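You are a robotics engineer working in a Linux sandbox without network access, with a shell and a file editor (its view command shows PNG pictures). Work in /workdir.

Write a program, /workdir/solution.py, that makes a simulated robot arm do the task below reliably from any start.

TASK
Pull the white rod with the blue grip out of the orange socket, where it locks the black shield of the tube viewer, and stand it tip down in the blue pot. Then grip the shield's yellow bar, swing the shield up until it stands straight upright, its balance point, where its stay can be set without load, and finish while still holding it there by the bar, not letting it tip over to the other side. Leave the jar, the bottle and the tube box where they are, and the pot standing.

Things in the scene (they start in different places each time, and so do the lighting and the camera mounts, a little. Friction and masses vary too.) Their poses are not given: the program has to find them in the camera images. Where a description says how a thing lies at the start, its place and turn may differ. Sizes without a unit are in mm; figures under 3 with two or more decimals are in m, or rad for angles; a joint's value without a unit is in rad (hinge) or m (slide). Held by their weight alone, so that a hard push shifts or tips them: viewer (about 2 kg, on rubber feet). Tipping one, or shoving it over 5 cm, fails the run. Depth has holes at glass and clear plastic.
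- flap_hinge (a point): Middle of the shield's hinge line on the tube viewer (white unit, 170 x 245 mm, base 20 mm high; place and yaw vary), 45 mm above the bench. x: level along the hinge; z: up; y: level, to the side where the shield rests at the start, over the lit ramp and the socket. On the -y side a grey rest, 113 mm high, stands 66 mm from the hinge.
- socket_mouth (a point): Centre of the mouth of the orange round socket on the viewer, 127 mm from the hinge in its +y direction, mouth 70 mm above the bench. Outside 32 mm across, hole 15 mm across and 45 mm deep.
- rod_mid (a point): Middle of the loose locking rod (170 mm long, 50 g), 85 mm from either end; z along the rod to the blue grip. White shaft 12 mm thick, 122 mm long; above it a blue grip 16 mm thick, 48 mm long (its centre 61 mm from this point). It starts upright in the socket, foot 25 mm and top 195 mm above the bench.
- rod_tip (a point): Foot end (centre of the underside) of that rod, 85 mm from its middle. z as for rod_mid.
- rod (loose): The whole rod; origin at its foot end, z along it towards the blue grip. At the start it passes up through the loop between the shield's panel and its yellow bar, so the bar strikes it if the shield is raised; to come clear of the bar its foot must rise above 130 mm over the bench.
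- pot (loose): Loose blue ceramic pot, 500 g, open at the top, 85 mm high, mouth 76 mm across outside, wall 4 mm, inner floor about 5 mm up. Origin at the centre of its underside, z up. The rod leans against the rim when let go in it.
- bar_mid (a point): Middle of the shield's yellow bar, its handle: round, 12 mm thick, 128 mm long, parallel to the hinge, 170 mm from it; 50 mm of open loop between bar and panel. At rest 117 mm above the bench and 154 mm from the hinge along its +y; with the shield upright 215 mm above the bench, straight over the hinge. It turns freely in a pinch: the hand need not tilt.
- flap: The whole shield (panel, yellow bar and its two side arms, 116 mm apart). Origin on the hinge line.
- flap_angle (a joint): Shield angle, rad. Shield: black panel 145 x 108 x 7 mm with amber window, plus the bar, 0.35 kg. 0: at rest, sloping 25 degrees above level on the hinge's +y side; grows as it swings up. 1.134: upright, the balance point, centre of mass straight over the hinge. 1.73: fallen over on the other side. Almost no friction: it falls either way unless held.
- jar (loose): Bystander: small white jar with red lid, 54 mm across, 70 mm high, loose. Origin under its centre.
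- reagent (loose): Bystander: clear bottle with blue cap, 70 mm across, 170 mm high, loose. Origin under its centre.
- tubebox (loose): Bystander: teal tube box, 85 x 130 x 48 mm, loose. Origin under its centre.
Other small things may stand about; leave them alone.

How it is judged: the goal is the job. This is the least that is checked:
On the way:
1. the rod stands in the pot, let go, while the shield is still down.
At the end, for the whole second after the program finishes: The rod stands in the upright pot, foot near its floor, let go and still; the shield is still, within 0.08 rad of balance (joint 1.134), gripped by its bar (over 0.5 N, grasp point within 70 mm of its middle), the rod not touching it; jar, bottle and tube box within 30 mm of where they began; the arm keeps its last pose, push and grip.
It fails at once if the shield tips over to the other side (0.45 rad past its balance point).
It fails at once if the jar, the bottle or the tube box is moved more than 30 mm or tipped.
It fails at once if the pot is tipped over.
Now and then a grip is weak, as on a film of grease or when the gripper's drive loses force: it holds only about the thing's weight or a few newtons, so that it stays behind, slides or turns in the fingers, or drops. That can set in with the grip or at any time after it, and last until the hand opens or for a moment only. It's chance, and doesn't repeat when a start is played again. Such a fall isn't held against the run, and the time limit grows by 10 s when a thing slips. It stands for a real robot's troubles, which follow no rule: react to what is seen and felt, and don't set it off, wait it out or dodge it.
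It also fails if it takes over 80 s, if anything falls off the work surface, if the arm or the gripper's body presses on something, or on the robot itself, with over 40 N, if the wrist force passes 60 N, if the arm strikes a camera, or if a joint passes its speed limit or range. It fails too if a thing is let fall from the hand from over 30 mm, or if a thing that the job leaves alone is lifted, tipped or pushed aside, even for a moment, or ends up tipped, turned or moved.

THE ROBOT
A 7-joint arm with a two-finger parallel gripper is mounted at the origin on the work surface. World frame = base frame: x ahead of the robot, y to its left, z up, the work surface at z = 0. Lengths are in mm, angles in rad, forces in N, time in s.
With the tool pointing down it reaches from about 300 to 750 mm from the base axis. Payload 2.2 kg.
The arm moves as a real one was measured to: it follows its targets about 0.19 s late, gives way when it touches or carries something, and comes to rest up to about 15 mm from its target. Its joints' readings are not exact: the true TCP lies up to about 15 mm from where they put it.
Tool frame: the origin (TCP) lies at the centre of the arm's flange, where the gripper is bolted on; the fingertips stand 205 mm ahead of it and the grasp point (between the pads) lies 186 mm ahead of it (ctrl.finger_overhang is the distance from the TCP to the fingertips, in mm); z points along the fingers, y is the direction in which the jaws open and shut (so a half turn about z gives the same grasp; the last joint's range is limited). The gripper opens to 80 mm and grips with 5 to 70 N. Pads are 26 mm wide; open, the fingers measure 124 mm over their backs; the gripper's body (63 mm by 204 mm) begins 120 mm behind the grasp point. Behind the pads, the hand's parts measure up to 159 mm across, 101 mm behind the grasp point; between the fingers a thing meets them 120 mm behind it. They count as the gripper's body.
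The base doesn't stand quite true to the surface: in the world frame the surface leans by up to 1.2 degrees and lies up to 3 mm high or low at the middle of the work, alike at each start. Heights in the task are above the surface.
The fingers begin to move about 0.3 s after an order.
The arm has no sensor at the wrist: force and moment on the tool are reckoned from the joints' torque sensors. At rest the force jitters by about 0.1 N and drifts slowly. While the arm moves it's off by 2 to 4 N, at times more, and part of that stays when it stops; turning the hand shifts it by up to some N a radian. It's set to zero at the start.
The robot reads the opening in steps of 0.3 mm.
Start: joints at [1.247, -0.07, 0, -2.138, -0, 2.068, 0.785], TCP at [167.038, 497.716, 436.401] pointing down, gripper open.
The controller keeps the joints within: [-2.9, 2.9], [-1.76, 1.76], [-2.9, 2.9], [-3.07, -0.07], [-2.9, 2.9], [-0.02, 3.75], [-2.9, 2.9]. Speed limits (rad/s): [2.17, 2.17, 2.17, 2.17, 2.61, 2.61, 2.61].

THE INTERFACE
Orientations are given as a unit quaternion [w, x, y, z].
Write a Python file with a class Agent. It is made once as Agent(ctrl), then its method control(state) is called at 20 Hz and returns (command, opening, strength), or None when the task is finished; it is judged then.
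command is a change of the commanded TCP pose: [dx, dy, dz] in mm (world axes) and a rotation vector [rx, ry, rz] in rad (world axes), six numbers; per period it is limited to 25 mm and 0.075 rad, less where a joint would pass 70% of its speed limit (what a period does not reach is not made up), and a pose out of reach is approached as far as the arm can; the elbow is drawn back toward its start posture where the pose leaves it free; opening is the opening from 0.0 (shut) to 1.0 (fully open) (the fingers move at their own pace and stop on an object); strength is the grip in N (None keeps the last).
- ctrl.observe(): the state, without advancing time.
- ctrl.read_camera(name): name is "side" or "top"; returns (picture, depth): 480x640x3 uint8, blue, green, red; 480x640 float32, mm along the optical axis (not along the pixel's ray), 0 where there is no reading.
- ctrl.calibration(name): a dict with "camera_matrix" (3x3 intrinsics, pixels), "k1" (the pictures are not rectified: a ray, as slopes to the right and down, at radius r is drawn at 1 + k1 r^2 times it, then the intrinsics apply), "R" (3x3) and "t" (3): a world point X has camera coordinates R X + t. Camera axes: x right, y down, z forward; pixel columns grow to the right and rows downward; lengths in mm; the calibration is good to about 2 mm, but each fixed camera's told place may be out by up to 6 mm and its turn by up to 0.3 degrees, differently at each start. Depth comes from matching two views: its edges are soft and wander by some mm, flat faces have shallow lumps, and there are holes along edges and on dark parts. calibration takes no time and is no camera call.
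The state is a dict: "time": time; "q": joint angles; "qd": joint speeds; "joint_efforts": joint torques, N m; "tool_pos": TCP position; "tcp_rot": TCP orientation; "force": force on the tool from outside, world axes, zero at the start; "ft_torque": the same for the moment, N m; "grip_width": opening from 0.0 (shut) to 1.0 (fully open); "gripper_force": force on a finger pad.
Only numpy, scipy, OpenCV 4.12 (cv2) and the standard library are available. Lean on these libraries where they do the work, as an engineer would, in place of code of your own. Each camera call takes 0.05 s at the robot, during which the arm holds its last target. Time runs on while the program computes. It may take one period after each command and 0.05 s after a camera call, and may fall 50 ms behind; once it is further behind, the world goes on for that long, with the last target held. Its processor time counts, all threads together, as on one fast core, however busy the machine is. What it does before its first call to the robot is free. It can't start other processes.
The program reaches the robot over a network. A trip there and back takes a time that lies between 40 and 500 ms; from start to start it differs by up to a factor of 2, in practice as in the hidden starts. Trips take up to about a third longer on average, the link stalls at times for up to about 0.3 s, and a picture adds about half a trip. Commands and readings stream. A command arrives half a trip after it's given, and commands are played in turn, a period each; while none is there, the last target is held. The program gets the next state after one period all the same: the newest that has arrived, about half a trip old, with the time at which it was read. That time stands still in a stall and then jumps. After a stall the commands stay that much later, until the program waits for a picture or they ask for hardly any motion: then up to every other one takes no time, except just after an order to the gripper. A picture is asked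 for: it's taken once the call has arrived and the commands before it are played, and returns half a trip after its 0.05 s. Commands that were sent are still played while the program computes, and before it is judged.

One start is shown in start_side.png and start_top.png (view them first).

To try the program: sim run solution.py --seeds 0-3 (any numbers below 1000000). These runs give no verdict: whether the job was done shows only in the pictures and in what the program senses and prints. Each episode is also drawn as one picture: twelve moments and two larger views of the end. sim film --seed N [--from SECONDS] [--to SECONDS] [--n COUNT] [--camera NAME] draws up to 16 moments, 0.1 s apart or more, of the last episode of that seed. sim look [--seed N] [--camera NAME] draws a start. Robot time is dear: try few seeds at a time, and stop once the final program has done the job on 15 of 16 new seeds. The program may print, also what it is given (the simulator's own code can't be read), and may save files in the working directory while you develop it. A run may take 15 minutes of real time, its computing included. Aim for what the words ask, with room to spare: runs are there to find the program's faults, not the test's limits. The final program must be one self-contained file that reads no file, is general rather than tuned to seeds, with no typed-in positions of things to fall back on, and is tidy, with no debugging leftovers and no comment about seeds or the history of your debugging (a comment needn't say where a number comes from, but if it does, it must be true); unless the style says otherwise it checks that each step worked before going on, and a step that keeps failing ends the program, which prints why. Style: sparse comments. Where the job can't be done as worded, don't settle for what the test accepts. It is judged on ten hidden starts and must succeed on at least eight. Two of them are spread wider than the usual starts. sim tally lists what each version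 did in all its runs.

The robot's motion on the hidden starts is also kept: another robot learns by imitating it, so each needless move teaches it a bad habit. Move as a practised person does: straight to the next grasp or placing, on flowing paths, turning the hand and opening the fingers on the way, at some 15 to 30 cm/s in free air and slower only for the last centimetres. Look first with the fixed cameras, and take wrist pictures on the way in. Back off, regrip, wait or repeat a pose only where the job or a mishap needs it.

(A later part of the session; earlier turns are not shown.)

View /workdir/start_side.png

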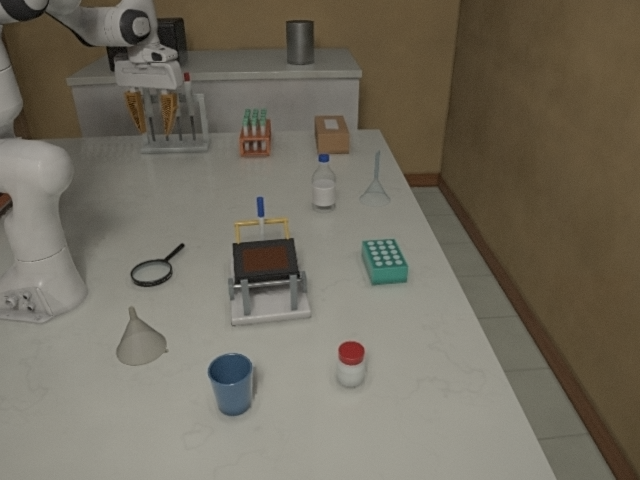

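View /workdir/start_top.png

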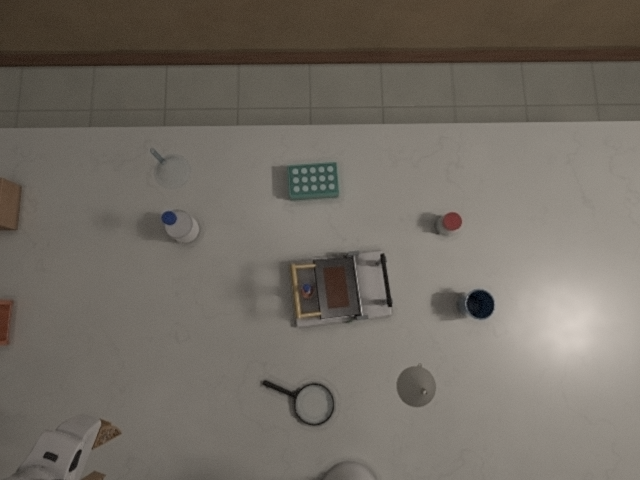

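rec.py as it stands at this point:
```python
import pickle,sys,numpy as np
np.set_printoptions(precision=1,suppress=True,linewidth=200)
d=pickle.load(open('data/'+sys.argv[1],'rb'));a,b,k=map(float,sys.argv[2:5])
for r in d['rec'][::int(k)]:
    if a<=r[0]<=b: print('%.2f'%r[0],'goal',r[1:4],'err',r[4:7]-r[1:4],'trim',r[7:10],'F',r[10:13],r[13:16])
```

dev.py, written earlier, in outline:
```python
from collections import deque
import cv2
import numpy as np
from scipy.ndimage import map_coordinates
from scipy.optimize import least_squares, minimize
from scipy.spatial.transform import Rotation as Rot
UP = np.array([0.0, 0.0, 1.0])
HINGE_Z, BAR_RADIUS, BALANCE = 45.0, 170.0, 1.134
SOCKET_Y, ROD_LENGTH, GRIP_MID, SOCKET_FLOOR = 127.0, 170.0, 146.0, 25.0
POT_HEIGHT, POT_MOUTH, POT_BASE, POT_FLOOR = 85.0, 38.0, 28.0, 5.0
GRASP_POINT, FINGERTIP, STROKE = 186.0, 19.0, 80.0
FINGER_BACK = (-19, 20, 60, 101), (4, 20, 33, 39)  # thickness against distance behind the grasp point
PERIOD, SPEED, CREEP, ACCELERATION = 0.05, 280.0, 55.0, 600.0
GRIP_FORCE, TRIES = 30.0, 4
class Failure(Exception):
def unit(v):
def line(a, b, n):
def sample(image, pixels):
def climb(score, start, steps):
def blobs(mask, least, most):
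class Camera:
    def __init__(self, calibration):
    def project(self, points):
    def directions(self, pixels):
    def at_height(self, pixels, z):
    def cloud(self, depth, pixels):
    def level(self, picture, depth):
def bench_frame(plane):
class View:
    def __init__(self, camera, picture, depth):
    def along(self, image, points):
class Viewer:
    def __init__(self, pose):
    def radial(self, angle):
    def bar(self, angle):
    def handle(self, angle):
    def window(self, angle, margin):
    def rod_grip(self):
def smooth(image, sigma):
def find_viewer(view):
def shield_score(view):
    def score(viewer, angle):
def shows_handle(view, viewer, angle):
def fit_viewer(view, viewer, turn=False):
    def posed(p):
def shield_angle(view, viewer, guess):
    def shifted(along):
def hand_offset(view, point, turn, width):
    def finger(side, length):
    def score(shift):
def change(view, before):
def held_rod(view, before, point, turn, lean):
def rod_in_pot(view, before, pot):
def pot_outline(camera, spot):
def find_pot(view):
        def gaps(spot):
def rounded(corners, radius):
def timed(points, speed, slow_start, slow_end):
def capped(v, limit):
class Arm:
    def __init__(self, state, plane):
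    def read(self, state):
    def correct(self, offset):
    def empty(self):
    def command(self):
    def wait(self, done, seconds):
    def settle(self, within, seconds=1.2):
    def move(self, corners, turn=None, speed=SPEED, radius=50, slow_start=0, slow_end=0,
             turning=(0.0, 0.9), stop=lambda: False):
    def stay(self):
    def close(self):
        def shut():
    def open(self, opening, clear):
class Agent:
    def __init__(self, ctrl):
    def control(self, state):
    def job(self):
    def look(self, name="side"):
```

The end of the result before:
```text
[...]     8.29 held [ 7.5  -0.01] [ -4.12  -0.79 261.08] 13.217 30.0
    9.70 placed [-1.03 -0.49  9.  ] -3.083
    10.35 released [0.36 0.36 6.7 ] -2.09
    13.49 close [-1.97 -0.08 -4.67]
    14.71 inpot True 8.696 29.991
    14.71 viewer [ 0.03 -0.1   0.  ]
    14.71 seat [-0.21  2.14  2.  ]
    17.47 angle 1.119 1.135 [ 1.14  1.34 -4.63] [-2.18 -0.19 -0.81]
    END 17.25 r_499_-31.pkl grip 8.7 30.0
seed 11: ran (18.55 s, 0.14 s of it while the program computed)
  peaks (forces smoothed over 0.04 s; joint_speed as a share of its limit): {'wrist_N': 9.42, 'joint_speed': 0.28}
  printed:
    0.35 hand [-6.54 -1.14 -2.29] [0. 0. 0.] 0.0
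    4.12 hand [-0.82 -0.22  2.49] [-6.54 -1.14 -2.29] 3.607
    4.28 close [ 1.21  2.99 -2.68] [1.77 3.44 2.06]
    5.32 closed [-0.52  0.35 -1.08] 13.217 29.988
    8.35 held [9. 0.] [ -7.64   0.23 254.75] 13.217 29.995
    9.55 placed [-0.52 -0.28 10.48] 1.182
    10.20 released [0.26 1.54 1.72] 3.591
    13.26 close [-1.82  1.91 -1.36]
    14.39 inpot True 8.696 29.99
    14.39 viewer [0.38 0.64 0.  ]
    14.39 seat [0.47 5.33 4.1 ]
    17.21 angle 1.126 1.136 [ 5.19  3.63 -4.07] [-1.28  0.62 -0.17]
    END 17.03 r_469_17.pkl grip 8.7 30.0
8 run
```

```bash
cd /workdir; python3 rec.py r_551_-3.pkl 4.5 18 3 | awk '{print}' | cut -c1-140; python3 - <<'E'
import pickle
from dev import *
T=[]
for f in 'r_612_167 r_598_-19 r_551_-3 r_517_53 r_433_29 r_530_63 r_499_-31 r_469_17'.split():
    d=pickle.load(open(f'data/{f}.pkl','rb'));cam=Camera(d['cal']['side']);cam.level(*d['pics'][1][1]);pot=find_pot(View(cam,*d['pics'][1][1]))
    c=cam.project(pot+130*UP).astype(int)
    T.append(np.hstack([cv2.resize(d['pics'][k][1][0][c[1]-110:c[1]+80,c[0]-38:c[0]+38],None,fx=3,fy=3,interpolation=cv2.INTER_CUBIC) for k in(3,-1)]))
cv2.imwrite('a.png',np.vstack([np.hstack(T[:4]),np.hstack(T[4:])]))
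E
```

View /workdir/a.png

```text
4.57 goal [579.2 120.6 171. ] err [-3.9  0.3 -2.3] trim [3.9 4.7 3.5] F [ 2.3 -5.8 -0.9] [46.3  0.   0. ]
4.72 goal [579.2 120.6 171. ] err [-3.   0.9 -1.5] trim [4.9 4.4 4.1] F [ 1.6 -6.1 -1.5] [31.3  0.   0. ]
4.87 goal [579.2 120.6 171. ] err [-1.7  1.3 -0.3] trim [5.6 4.1 4.3] F [ 1.1 -5.7 -1.6] [16.3  0.2  0. ]
5.02 goal [578.2 120.2 171.9] err [ 0.   0.  -1.2] trim [0.  0.  4.3] F [-0.5 -5.8 -1. ] [13.2 30.   0. ]
5.17 goal [578.2 120.2 179. ] err [ 0.1  0.2 -8.3] trim [0.  0.  4.3] F [-0.6 -6.7 -0.6] [13.2 29.9  0. ]
5.32 goal [578.2 120.2 193.9] err [  0.3  -0.6 -23.2] trim [0.  0.  4.3] F [-0.8 -5.7 -1.5] [13.2 30.   0. ]
5.47 goal [578.2 120.2 222. ] err [  0.3  -0.8 -49.7] trim [0.  0.  4.3] F [-0.9 -5.7 -2.1] [13.2 30.   0. ]
5.62 goal [578.2 120.2 261.5] err [ -0.2  -0.3 -78.4] trim [0.  0.  4.3] F [ 1.  -6.6 -2.2] [13.2 30.   0. ]
5.77 goal [578.1 116.3 294.4] err [  0.3   3.4 -85.3] trim [0.  0.  4.3] F [-0.8 -4.5 -2.1] [13.2 29.9  0. ]
5.92 goal [577.6  99.2 313.6] err [  2.2  22.6 -64.3] trim [0.  0.  4.3] F [ 1.2 -4.1 -1.2] [13.2 30.   0. ]
6.07 goal [576.8  69.  318.8] err [  2.6  51.7 -30.4] trim [0.  0.  4.3] F [ 1.1 -0.6 -0.5] [14.6  4.5  0. ]
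6.22 goal [575.6  28.3 317.3] err [ 3.3 78.2 -5.5] trim [0.  0.  4.3] F [ 1.8 -1.1  1. ] [12.2 30.   0. ]
6.37 goal [574.5 -13.  315.7] err [ 6.  90.1  2.8] trim [0.  0.  4.3] F [-0.1 -1.  -0.5] [12.2 30.   0. ]
6.52 goal [573.4 -54.4 314.2] err [10.8 89.4  3.6] trim [0.  0.  4.3] F [-1.6 -3.1 -1.2] [12.2 30.   0. ]
6.67 goal [572.2 -95.7 312.6] err [12.  85.7  2.4] trim [0.  0.  4.3] F [ 0.2 -2.5 -1.7] [12.2 30.   0. ]
6.82 goal [ 571.1 -137.1  311.1] err [10.6 84.   2.4] trim [0.  0.  4.3] F [ 0.9 -1.9 -1.5] [12.2 30.   0. ]
6.97 goal [ 569.9 -178.5  309.5] err [ 7.  83.9  3.5] trim [0.  0.  4.3] F [ 1.6 -2.3 -1.3] [12.2 30.   0. ]
7.12 goal [ 568.8 -219.8  308. ] err [ 0.5 84.5  4.4] trim [0.  0.  4.3] F [-0.8 -3.5  0.1] [12.2 30.   0. ]
7.27 goal [ 567.8 -255.1  303.2] err [-5.9 78.9  7.9] trim [0.  0.  4.3] F [ 0.5 -2.8  1.3] [12.2 30.   0. ]
7.42 goal [ 567.3 -275.5  286.1] err [-9.2 57.6 23.8] trim [0.  0.  4.3] F [ 1.3 -4.  -0.2] [12.2 30.   0. ]
7.57 goal [ 567.1 -280.5  267.3] err [-11.6  27.1  37.9] trim [0.  0.  4.3] F [ 1.3 -5.4  1.2] [12.2 30.   0. ]
7.72 goal [ 567.1 -280.7  260.7] err [-12.5   5.3  30.1] trim [0.  0.  4.3] F [ 0.9 -3.2  1.9] [12.2 30.   0. ]
7.87 goal [ 567.1 -280.7  260.7] err [-9.4 -3.2 12. ] trim [0.8 0.3 4.3] F [ 0.5 -2.8  0.1] [12.2 30.   0. ]
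8.18 goal [ 565.4 -280.3  254.2] err [-2.2 -0.8  6.3] trim [1.7 0.5 4. ] F [-0.1 -3.7  0.6] [12.2 30.   0. ]
8.32 goal [ 561.7 -279.5  234.4] err [ 1.8 -1.8 25.9] trim [2.2 0.5 3.8] F [-0.3 -3.5  0.7] [12.2 30.   0. ]
8.47 goal [ 558.8 -278.8  202.6] err [ 5.5 -2.5 54.9] trim [2.1 0.5 3.7] F [-0. -3.  2.] [12.2 30.   0. ]
8.62 goal [ 558.3 -278.7  178.3] err [ 5.  -2.4 62.8] trim [1.8 0.5 3.7] F [ 0.1 -2.3  2.7] [12.2 30.   0. ]
8.78 goal [ 558.3 -278.7  166.8] err [ 2.3 -2.  44. ] trim [1.6 0.6 3.7] F [ 0.5 -2.8  1.3] [12.2 30.   0. ]
8.93 goal [ 558.3 -278.7  158.6] err [-0.4 -1.4 23.4] trim [1.5 0.7 3.7] F [-0.  -4.1 -0.4] [12.2 30.   0. ]
9.07 goal [ 558.3 -278.7  150.3] err [-1.3 -1.  16.3] trim [1.6 0.8 3.7] F [ 1.4 -2.7 -0.3] [12.2 30.   0. ]
9.22 goal [ 558.3 -278.7  144.7] err [-1.  -0.7 15.8] trim [1.8 0.9 3.7] F [ 0.9 -4.2 -0.3] [12.2 30.   0. ]
9.38 goal [ 557.6 -279.2  155.2] err [0. 0. 0.] trim [0.  0.  3.7] F [ 0.6 -5.4  9.1] [12.2 30.   0.6]
9.53 goal [ 557.6 -279.2  155.2] err [ 1.4 -0.3  0.1] trim [0.  0.  3.7] F [ 0.8 -6.   4.4] [12.2 30.   0.6]
9.68 goal [ 557.6 -279.2  155.2] err [ 1.1 -1.2  0.4] trim [0.  0.  3.7] F [ 1.5 -5.5  1.4] [12.2 30.   0.6]
9.82 goal [ 557.6 -279.2  155.2] err [ 0.9 -1.4  0.3] trim [0.  0.  3.7] F [ 1.7 -5.8 -0.5] [17.   0.   0.6]
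9.97 goal [ 557.6 -279.2  156.4] err [ 1.  -1.1 -1.1] trim [-0.1  0.1  3.7] F [ 1.6 -5.3 -0.5] [31.   0.   0.6]
10.12 goal [ 557.6 -279.2  167.1] err [  1.2  -0.7 -11.9] trim [-0.4  0.3  3.7] F [ 1.4 -4.8 -0.1] [45.9  0.   0.6]
10.28 goal [ 557.6 -279.2  191.5] err [  1.4  -0.3 -36.3] trim [-0.6  0.4  3.8] F [ 1.6 -5.  -0.6] [49.4  0.   0.6]
10.43 goal [ 558.  -273.9  221.6] err [  2.5  -5.5 -61. ] trim [-0.7  0.3  3.7] F [ 0.3 -5.2 -1.1] [49.7  0.   0.6]
10.57 goal [ 559.2 -255.3  238. ] err [  2.1 -23.2 -57.4] trim [-0.9  0.3  3.7] F [ 0.7 -4.4 -0.6] [49.7  0.   0.6]
10.72 goal [ 561.2 -223.8  239.8] err [  1.4 -49.6 -28.3] trim [-0.9  0.1  3.7] F [-1.5 -4.3  1.4] [49.7  0.   0.6]
10.88 goal [ 563.8 -182.9  236. ] err [  0.9 -74.3  -1.2] trim [-1.  -0.1  3.9] F [-1.2 -4.8  1.4] [49.7  0.   0.6]
11.03 goal [ 566.5 -141.4  232.1] err [  4.2 -86.7  10.5] trim [-1.1 -0.   3.8] F [-1.4 -5.6  1.4] [49.7  0.   0.6]
11.18 goal [569.2 -99.9 228.2] err [  4.5 -85.3   9.4] trim [-1.  -0.   3.8] F [ 0.5 -5.2  0.7] [49.7  0.   0.6]
11.32 goal [571.9 -58.5 224.3] err [  3.1 -81.    7.3] trim [-1.  -0.   3.8] F [ 1.  -4.6  0.8] [49.7  0.   0.6]
11.47 goal [574.6 -17.  220.4] err [  1.7 -79.4   7.2] trim [-0.9 -0.   3.8] F [ 0.8 -3.3  1. ] [49.7  0.   0.6]
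11.62 goal [577.2  24.4 216.5] err [ -0.3 -79.3   7.8] trim [-0.9 -0.   3.8] F [ 0.8 -5.2 -0.9] [49.7  0.   0.6]
11.78 goal [579.9  65.9 212.6] err [ -2.5 -79.4   8.5] trim [-0.8 -0.1  3.8] F [ 1.6 -3.8  1.2] [49.7  0.   0.6]
11.93 goal [582.5 105.7 208.4] err [ -6.3 -78.2  11.3] trim [-0.6 -0.1  3.7] F [ 0.3 -4.3 -0.3] [49.7  0.   0.6]
12.07 goal [584.2 132.8 195.5] err [-10.  -64.8  22.4] trim [-0.3 -0.1  3.5] F [-0.8 -4.6  1.1] [49.7  0.   0.6]
12.22 goal [585.1 145.7 169.6] err [-13.6 -39.9  42.6] trim [-0.  -0.1  3.4] F [-1.  -4.7  0.6] [49.7  0.   0.6]
12.38 goal [585.2 147.  142.1] err [-13.5 -13.5  58.8] trim [ 0.4 -0.2  3.3] F [-0.8 -5.4  3.6] [49.7  0.   0.6]
12.53 goal [585.2 147.  127.7] err [-10.1   0.2  51.3] trim [ 0.9 -0.4  3.2] F [ 1.9 -4.8  3.6] [49.7  0.   0.6]
12.68 goal [585.2 147.  119.5] err [-5.8  2.5 31.5] trim [ 1.3 -0.5  3.2] F [ 1.  -5.1 -0.6] [49.7  0.   0.6]
12.82 goal [585.2 147.  113.9] err [-3.4  0.3 16.4] trim [ 1.7 -0.6  3.2] F [ 1.2 -4.4 -1.8] [49.7  0.   0.6]
12.97 goal [585.2 147.  113.9] err [-1.9 -0.4  7.1] trim [ 2.2 -0.5  3.2] F [ 1.4 -3.3 -0.7] [49.7  0.   0.6]
13.12 goal [585.2 147.  113.9] err [-1.2  0.   3.6] trim [ 2.5 -0.5  3.2] F [ 1.  -3.7 -1.4] [49.7  0.   0. ]
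13.28 goal [585.2 147.  113.9] err [-1.   0.1  3.1] trim [ 2.9 -0.5  2.6] F [ 1.2 -3.8 -1.1] [49.7  0.   0. ]
13.43 goal [585.2 147.  113.9] err [-0.7 -0.3  3. ] trim [ 3.1 -0.5  1.6] F [ 1.3 -3.7 -1.4] [49.7  0.   0. ]
13.57 goal [585.2 147.  113.9] err [-0.4 -0.8  2.9] trim [ 3.3 -0.3  0.7] F [ 1.2 -4.2 -1.3] [41.  0.  0.]
13.72 goal [585.2 147.  113.9] err [-0.2 -1.2  2.7] trim [ 3.4  0.  -0.2] F [ 1.4 -4.3 -1.2] [26.4  0.   0. ]
13.88 goal [585.2 147.  113.9] err [-0.  -2.1  2. ] trim [ 3.4  0.3 -0.7] F [ -1.7 -10.6   2.2] [11.8  3.8  0. ]
14.03 goal [585.  143.1 116.7] err [ 0.1  0.5 -1.1] trim [ 0.   0.  -0.7] F [-3.8 -6.9  5.2] [ 7. 30.  0.]
14.33 goal [584.3 139.8 123.5] err [ 0.9  3.9 -7.8] trim [ 0.   0.  -0.7] F [-3.7 -6.7  5. ] [ 7. 30.  0.]
14.48 goal [582.2 130.6 139.1] err [  2.8  12.8 -23.2] trim [ 0.   0.  -0.7] F [-0.9 -3.7  0.5] [ 7. 30.  0.]
14.63 goal [579.  116.3 157.8] err [  6.1  26.8 -41.2] trim [ 0.   0.  -0.7] F [-1.6 -1.7 -2.6] [ 7. 30.  0.]
14.78 goal [575.3  99.6 174.2] err [  9.1  39.7 -50.3] trim [ 0.   0.  -0.7] F [-1.6 -0.2 -2.3] [ 7. 30.  0.]
14.93 goal [571.   80.8 188.1] err [ 10.8  47.7 -46.6] trim [ 0.   0.  -0.7] F [-2.7  1.1 -1.1] [ 7. 30.  0.]
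15.08 goal [566.5  60.3 199.2] err [ 11.7  52.4 -38.2] trim [ 0.   0.  -0.7] F [-3.2  1.  -1.2] [ 7. 30.  0.]
15.23 goal [561.6  38.5 207.2] err [ 12.3  56.  -29.5] trim [ 0.   0.  -0.7] F [-2.7  1.5  1.4] [ 7. 30.  0.]
15.38 goal [556.5  16.  212.1] err [ 12.9  59.  -20.6] trim [ 0.   0.  -0.7] F [-2.4  2.8  2.8] [ 7. 30.  0.]
15.53 goal [553.3   1.4 213.5] err [ 11.2  52.1 -10.9] trim [ 0.   0.  -0.7] F [-4.2  3.   5.8] [ 7. 30.  0.]
15.68 goal [551.7  -5.5 213.7] err [ 7.4 36.  -3.1] trim [ 0.   0.  -0.7] F [-4.   2.5  5. ] [ 7. 30.  0.]
15.83 goal [551.4  -6.7 213.7] err [ 3.1 18.1 -0.1] trim [-0.  -0.  -0.7] F [-1.8  1.6  3.5] [ 7. 30.  0.]
15.98 goal [551.4  -6.7 213.7] err [0.9 8.4 0.5] trim [-0.  -0.1 -0.7] F [-1.8  0.1  3.1] [ 7. 30.  0.]
16.13 goal [551.4  -6.7 213.7] err [0.4 6.8 0.6] trim [-0.3 -1.2 -0.7] F [-1.3  0.5  2.7] [ 7. 30.  0.]
16.28 goal [551.4  -6.7 213.7] err [0.4 6.8 0.6] trim [-0.8 -3.4 -0.7] F [-1.3  0.3  2.8] [ 7. 30.  0.]
16.43 goal [551.4  -6.7 213.7] err [0.4 6.7 0.5] trim [-1.2 -5.5 -0.7] F [-1.4  0.5  3.2] [ 7. 30.  0.]
16.58 goal [551.4  -6.7 213.7] err [0.1 5.5 0.6] trim [-1.6 -7.3 -0.7] F [-1.8  1.   3. ] [ 7. 30.  0.]
16.73 goal [551.4  -6.7 213.7] err [-0.4  3.1  0.5] trim [-1.9 -8.4 -0.7] F [-1.  -0.4  3.2] [ 7. 30.  0.]
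```

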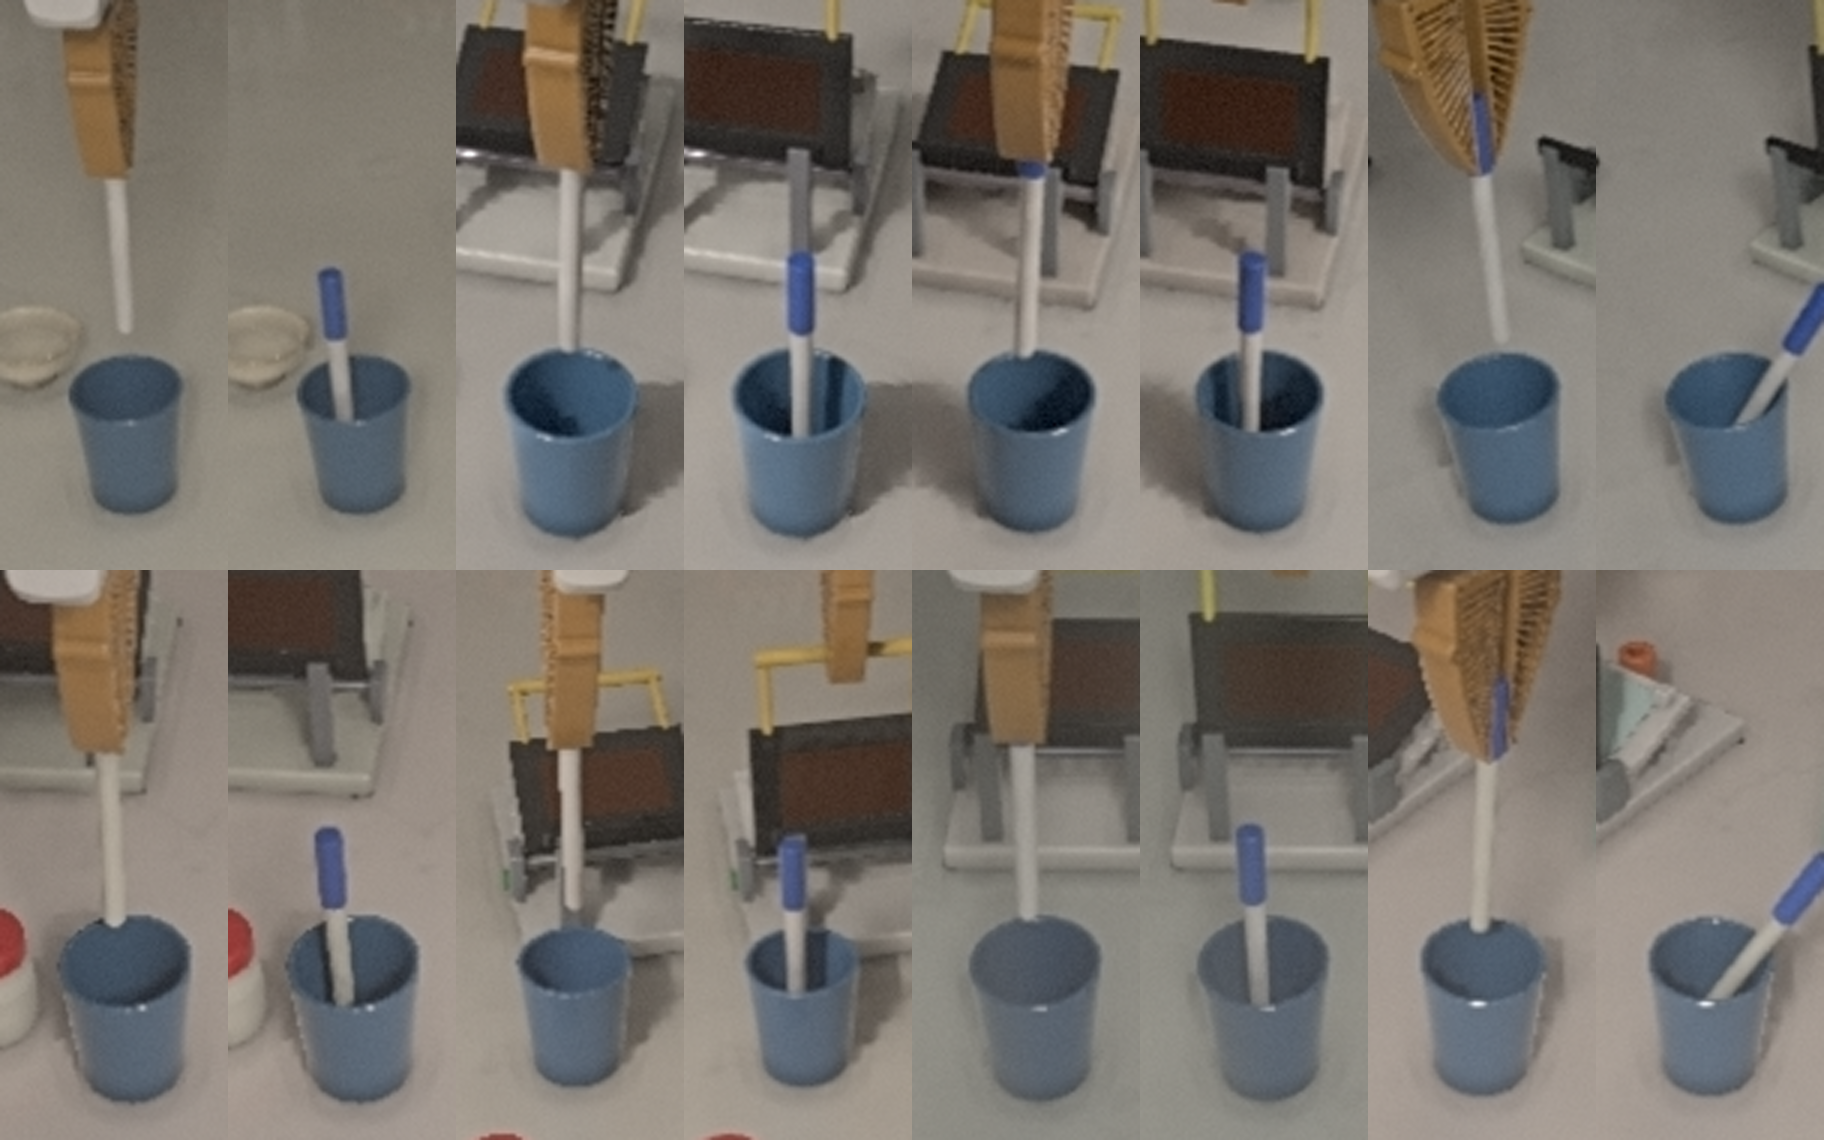

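```bash
cd /workdir; sim film --seed 7 --from 10 --to 12.4 --n 12; python3 - <<'E'
import pickle
from dev import *
T=[]
for f in 'r_612_167 r_517_53 r_433_29 r_469_17'.split():
    d=pickle.load(open(f'data/{f}.pkl','rb'));cam=Camera(d['cal']['side']);pl=cam.level(*d['pics'][1][1]);v0=View(cam,*d['pics'][1][1]);pot=find_pot(v0)
    pl=(pl+Camera(d['cal']['top']).level(*d['pics'][0][1]))/2
    a=Arm(d['pics'][2][2],pl);h=hand_offset(View(cam,*d['pics'][2][1]),a.point,a.turn,a.width)
    a=Arm(d['pics'][3][2],pl);v=View(cam,*d['pics'][3][1]);g=a.point+h;R=a.turn;of,le=held_rod(v,v0,g,R,0);print(of,le,hand_offset(v,g,R,a.width),g-pot,R[:,2])
    c=cam.project(pot+130*UP).astype(int)
    crop=lambda im:cv2.resize(im[c[1]-110:c[1]+80,c[0]-30:c[0]+60],None,fx=3,fy=3,interpolation=cv2.INTER_CUBIC)
    I=[crop(d['pics'][3][1][0]),crop(cv2.cvtColor((change(v,v0)*255).astype('u1'),cv2.COLOR_GRAY2BGR)),crop(d['pics'][-1][1][0])]
    dot=lambda t,P,col:[cv2.circle(t,tuple(((q-c+[30,110])*3+1).round().astype(int)),1,col,-1) for q in cam.project(P)]
    for t in I[:2]: dot(t,g+of*R[:,0]+line([0,0,0],150*(np.sin(le)*R[:,0]+np.cos(le)*R[:,2]),8),(0,0,255))
    for t in I: dot(t,pot+line(5*UP,175*UP,9),(0,255,0))
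    T.append(np.hstack(I))
cv2.imwrite('a.png',np.vstack([np.hstack(T[:2]),np.hstack(T[2:])]))
E
```

View /workdir/a.png

```text
picture: /workdir/pics/part_0_7.png
9.0 0.015000000000000568 [5.53 3.59 3.26] [ -1.6    3.79 261.7 ] [-0.02  0.01 -1.  ]
18.0 5.551115123125783e-16 [7.52 2.76 5.51] [ -1.51   3.88 260.44] [-0.02  0.01 -1.  ]
9.0 5.551115123125783e-16 [6.76 0.14 5.89] [ -6.69   1.02 253.89] [-0.03 -0.01 -1.  ]
9.0 5.551115123125783e-16 [ 5.49 -3.31  6.63] [ -7.65   0.19 254.69] [-0.03 -0.02 -1.  ]
```

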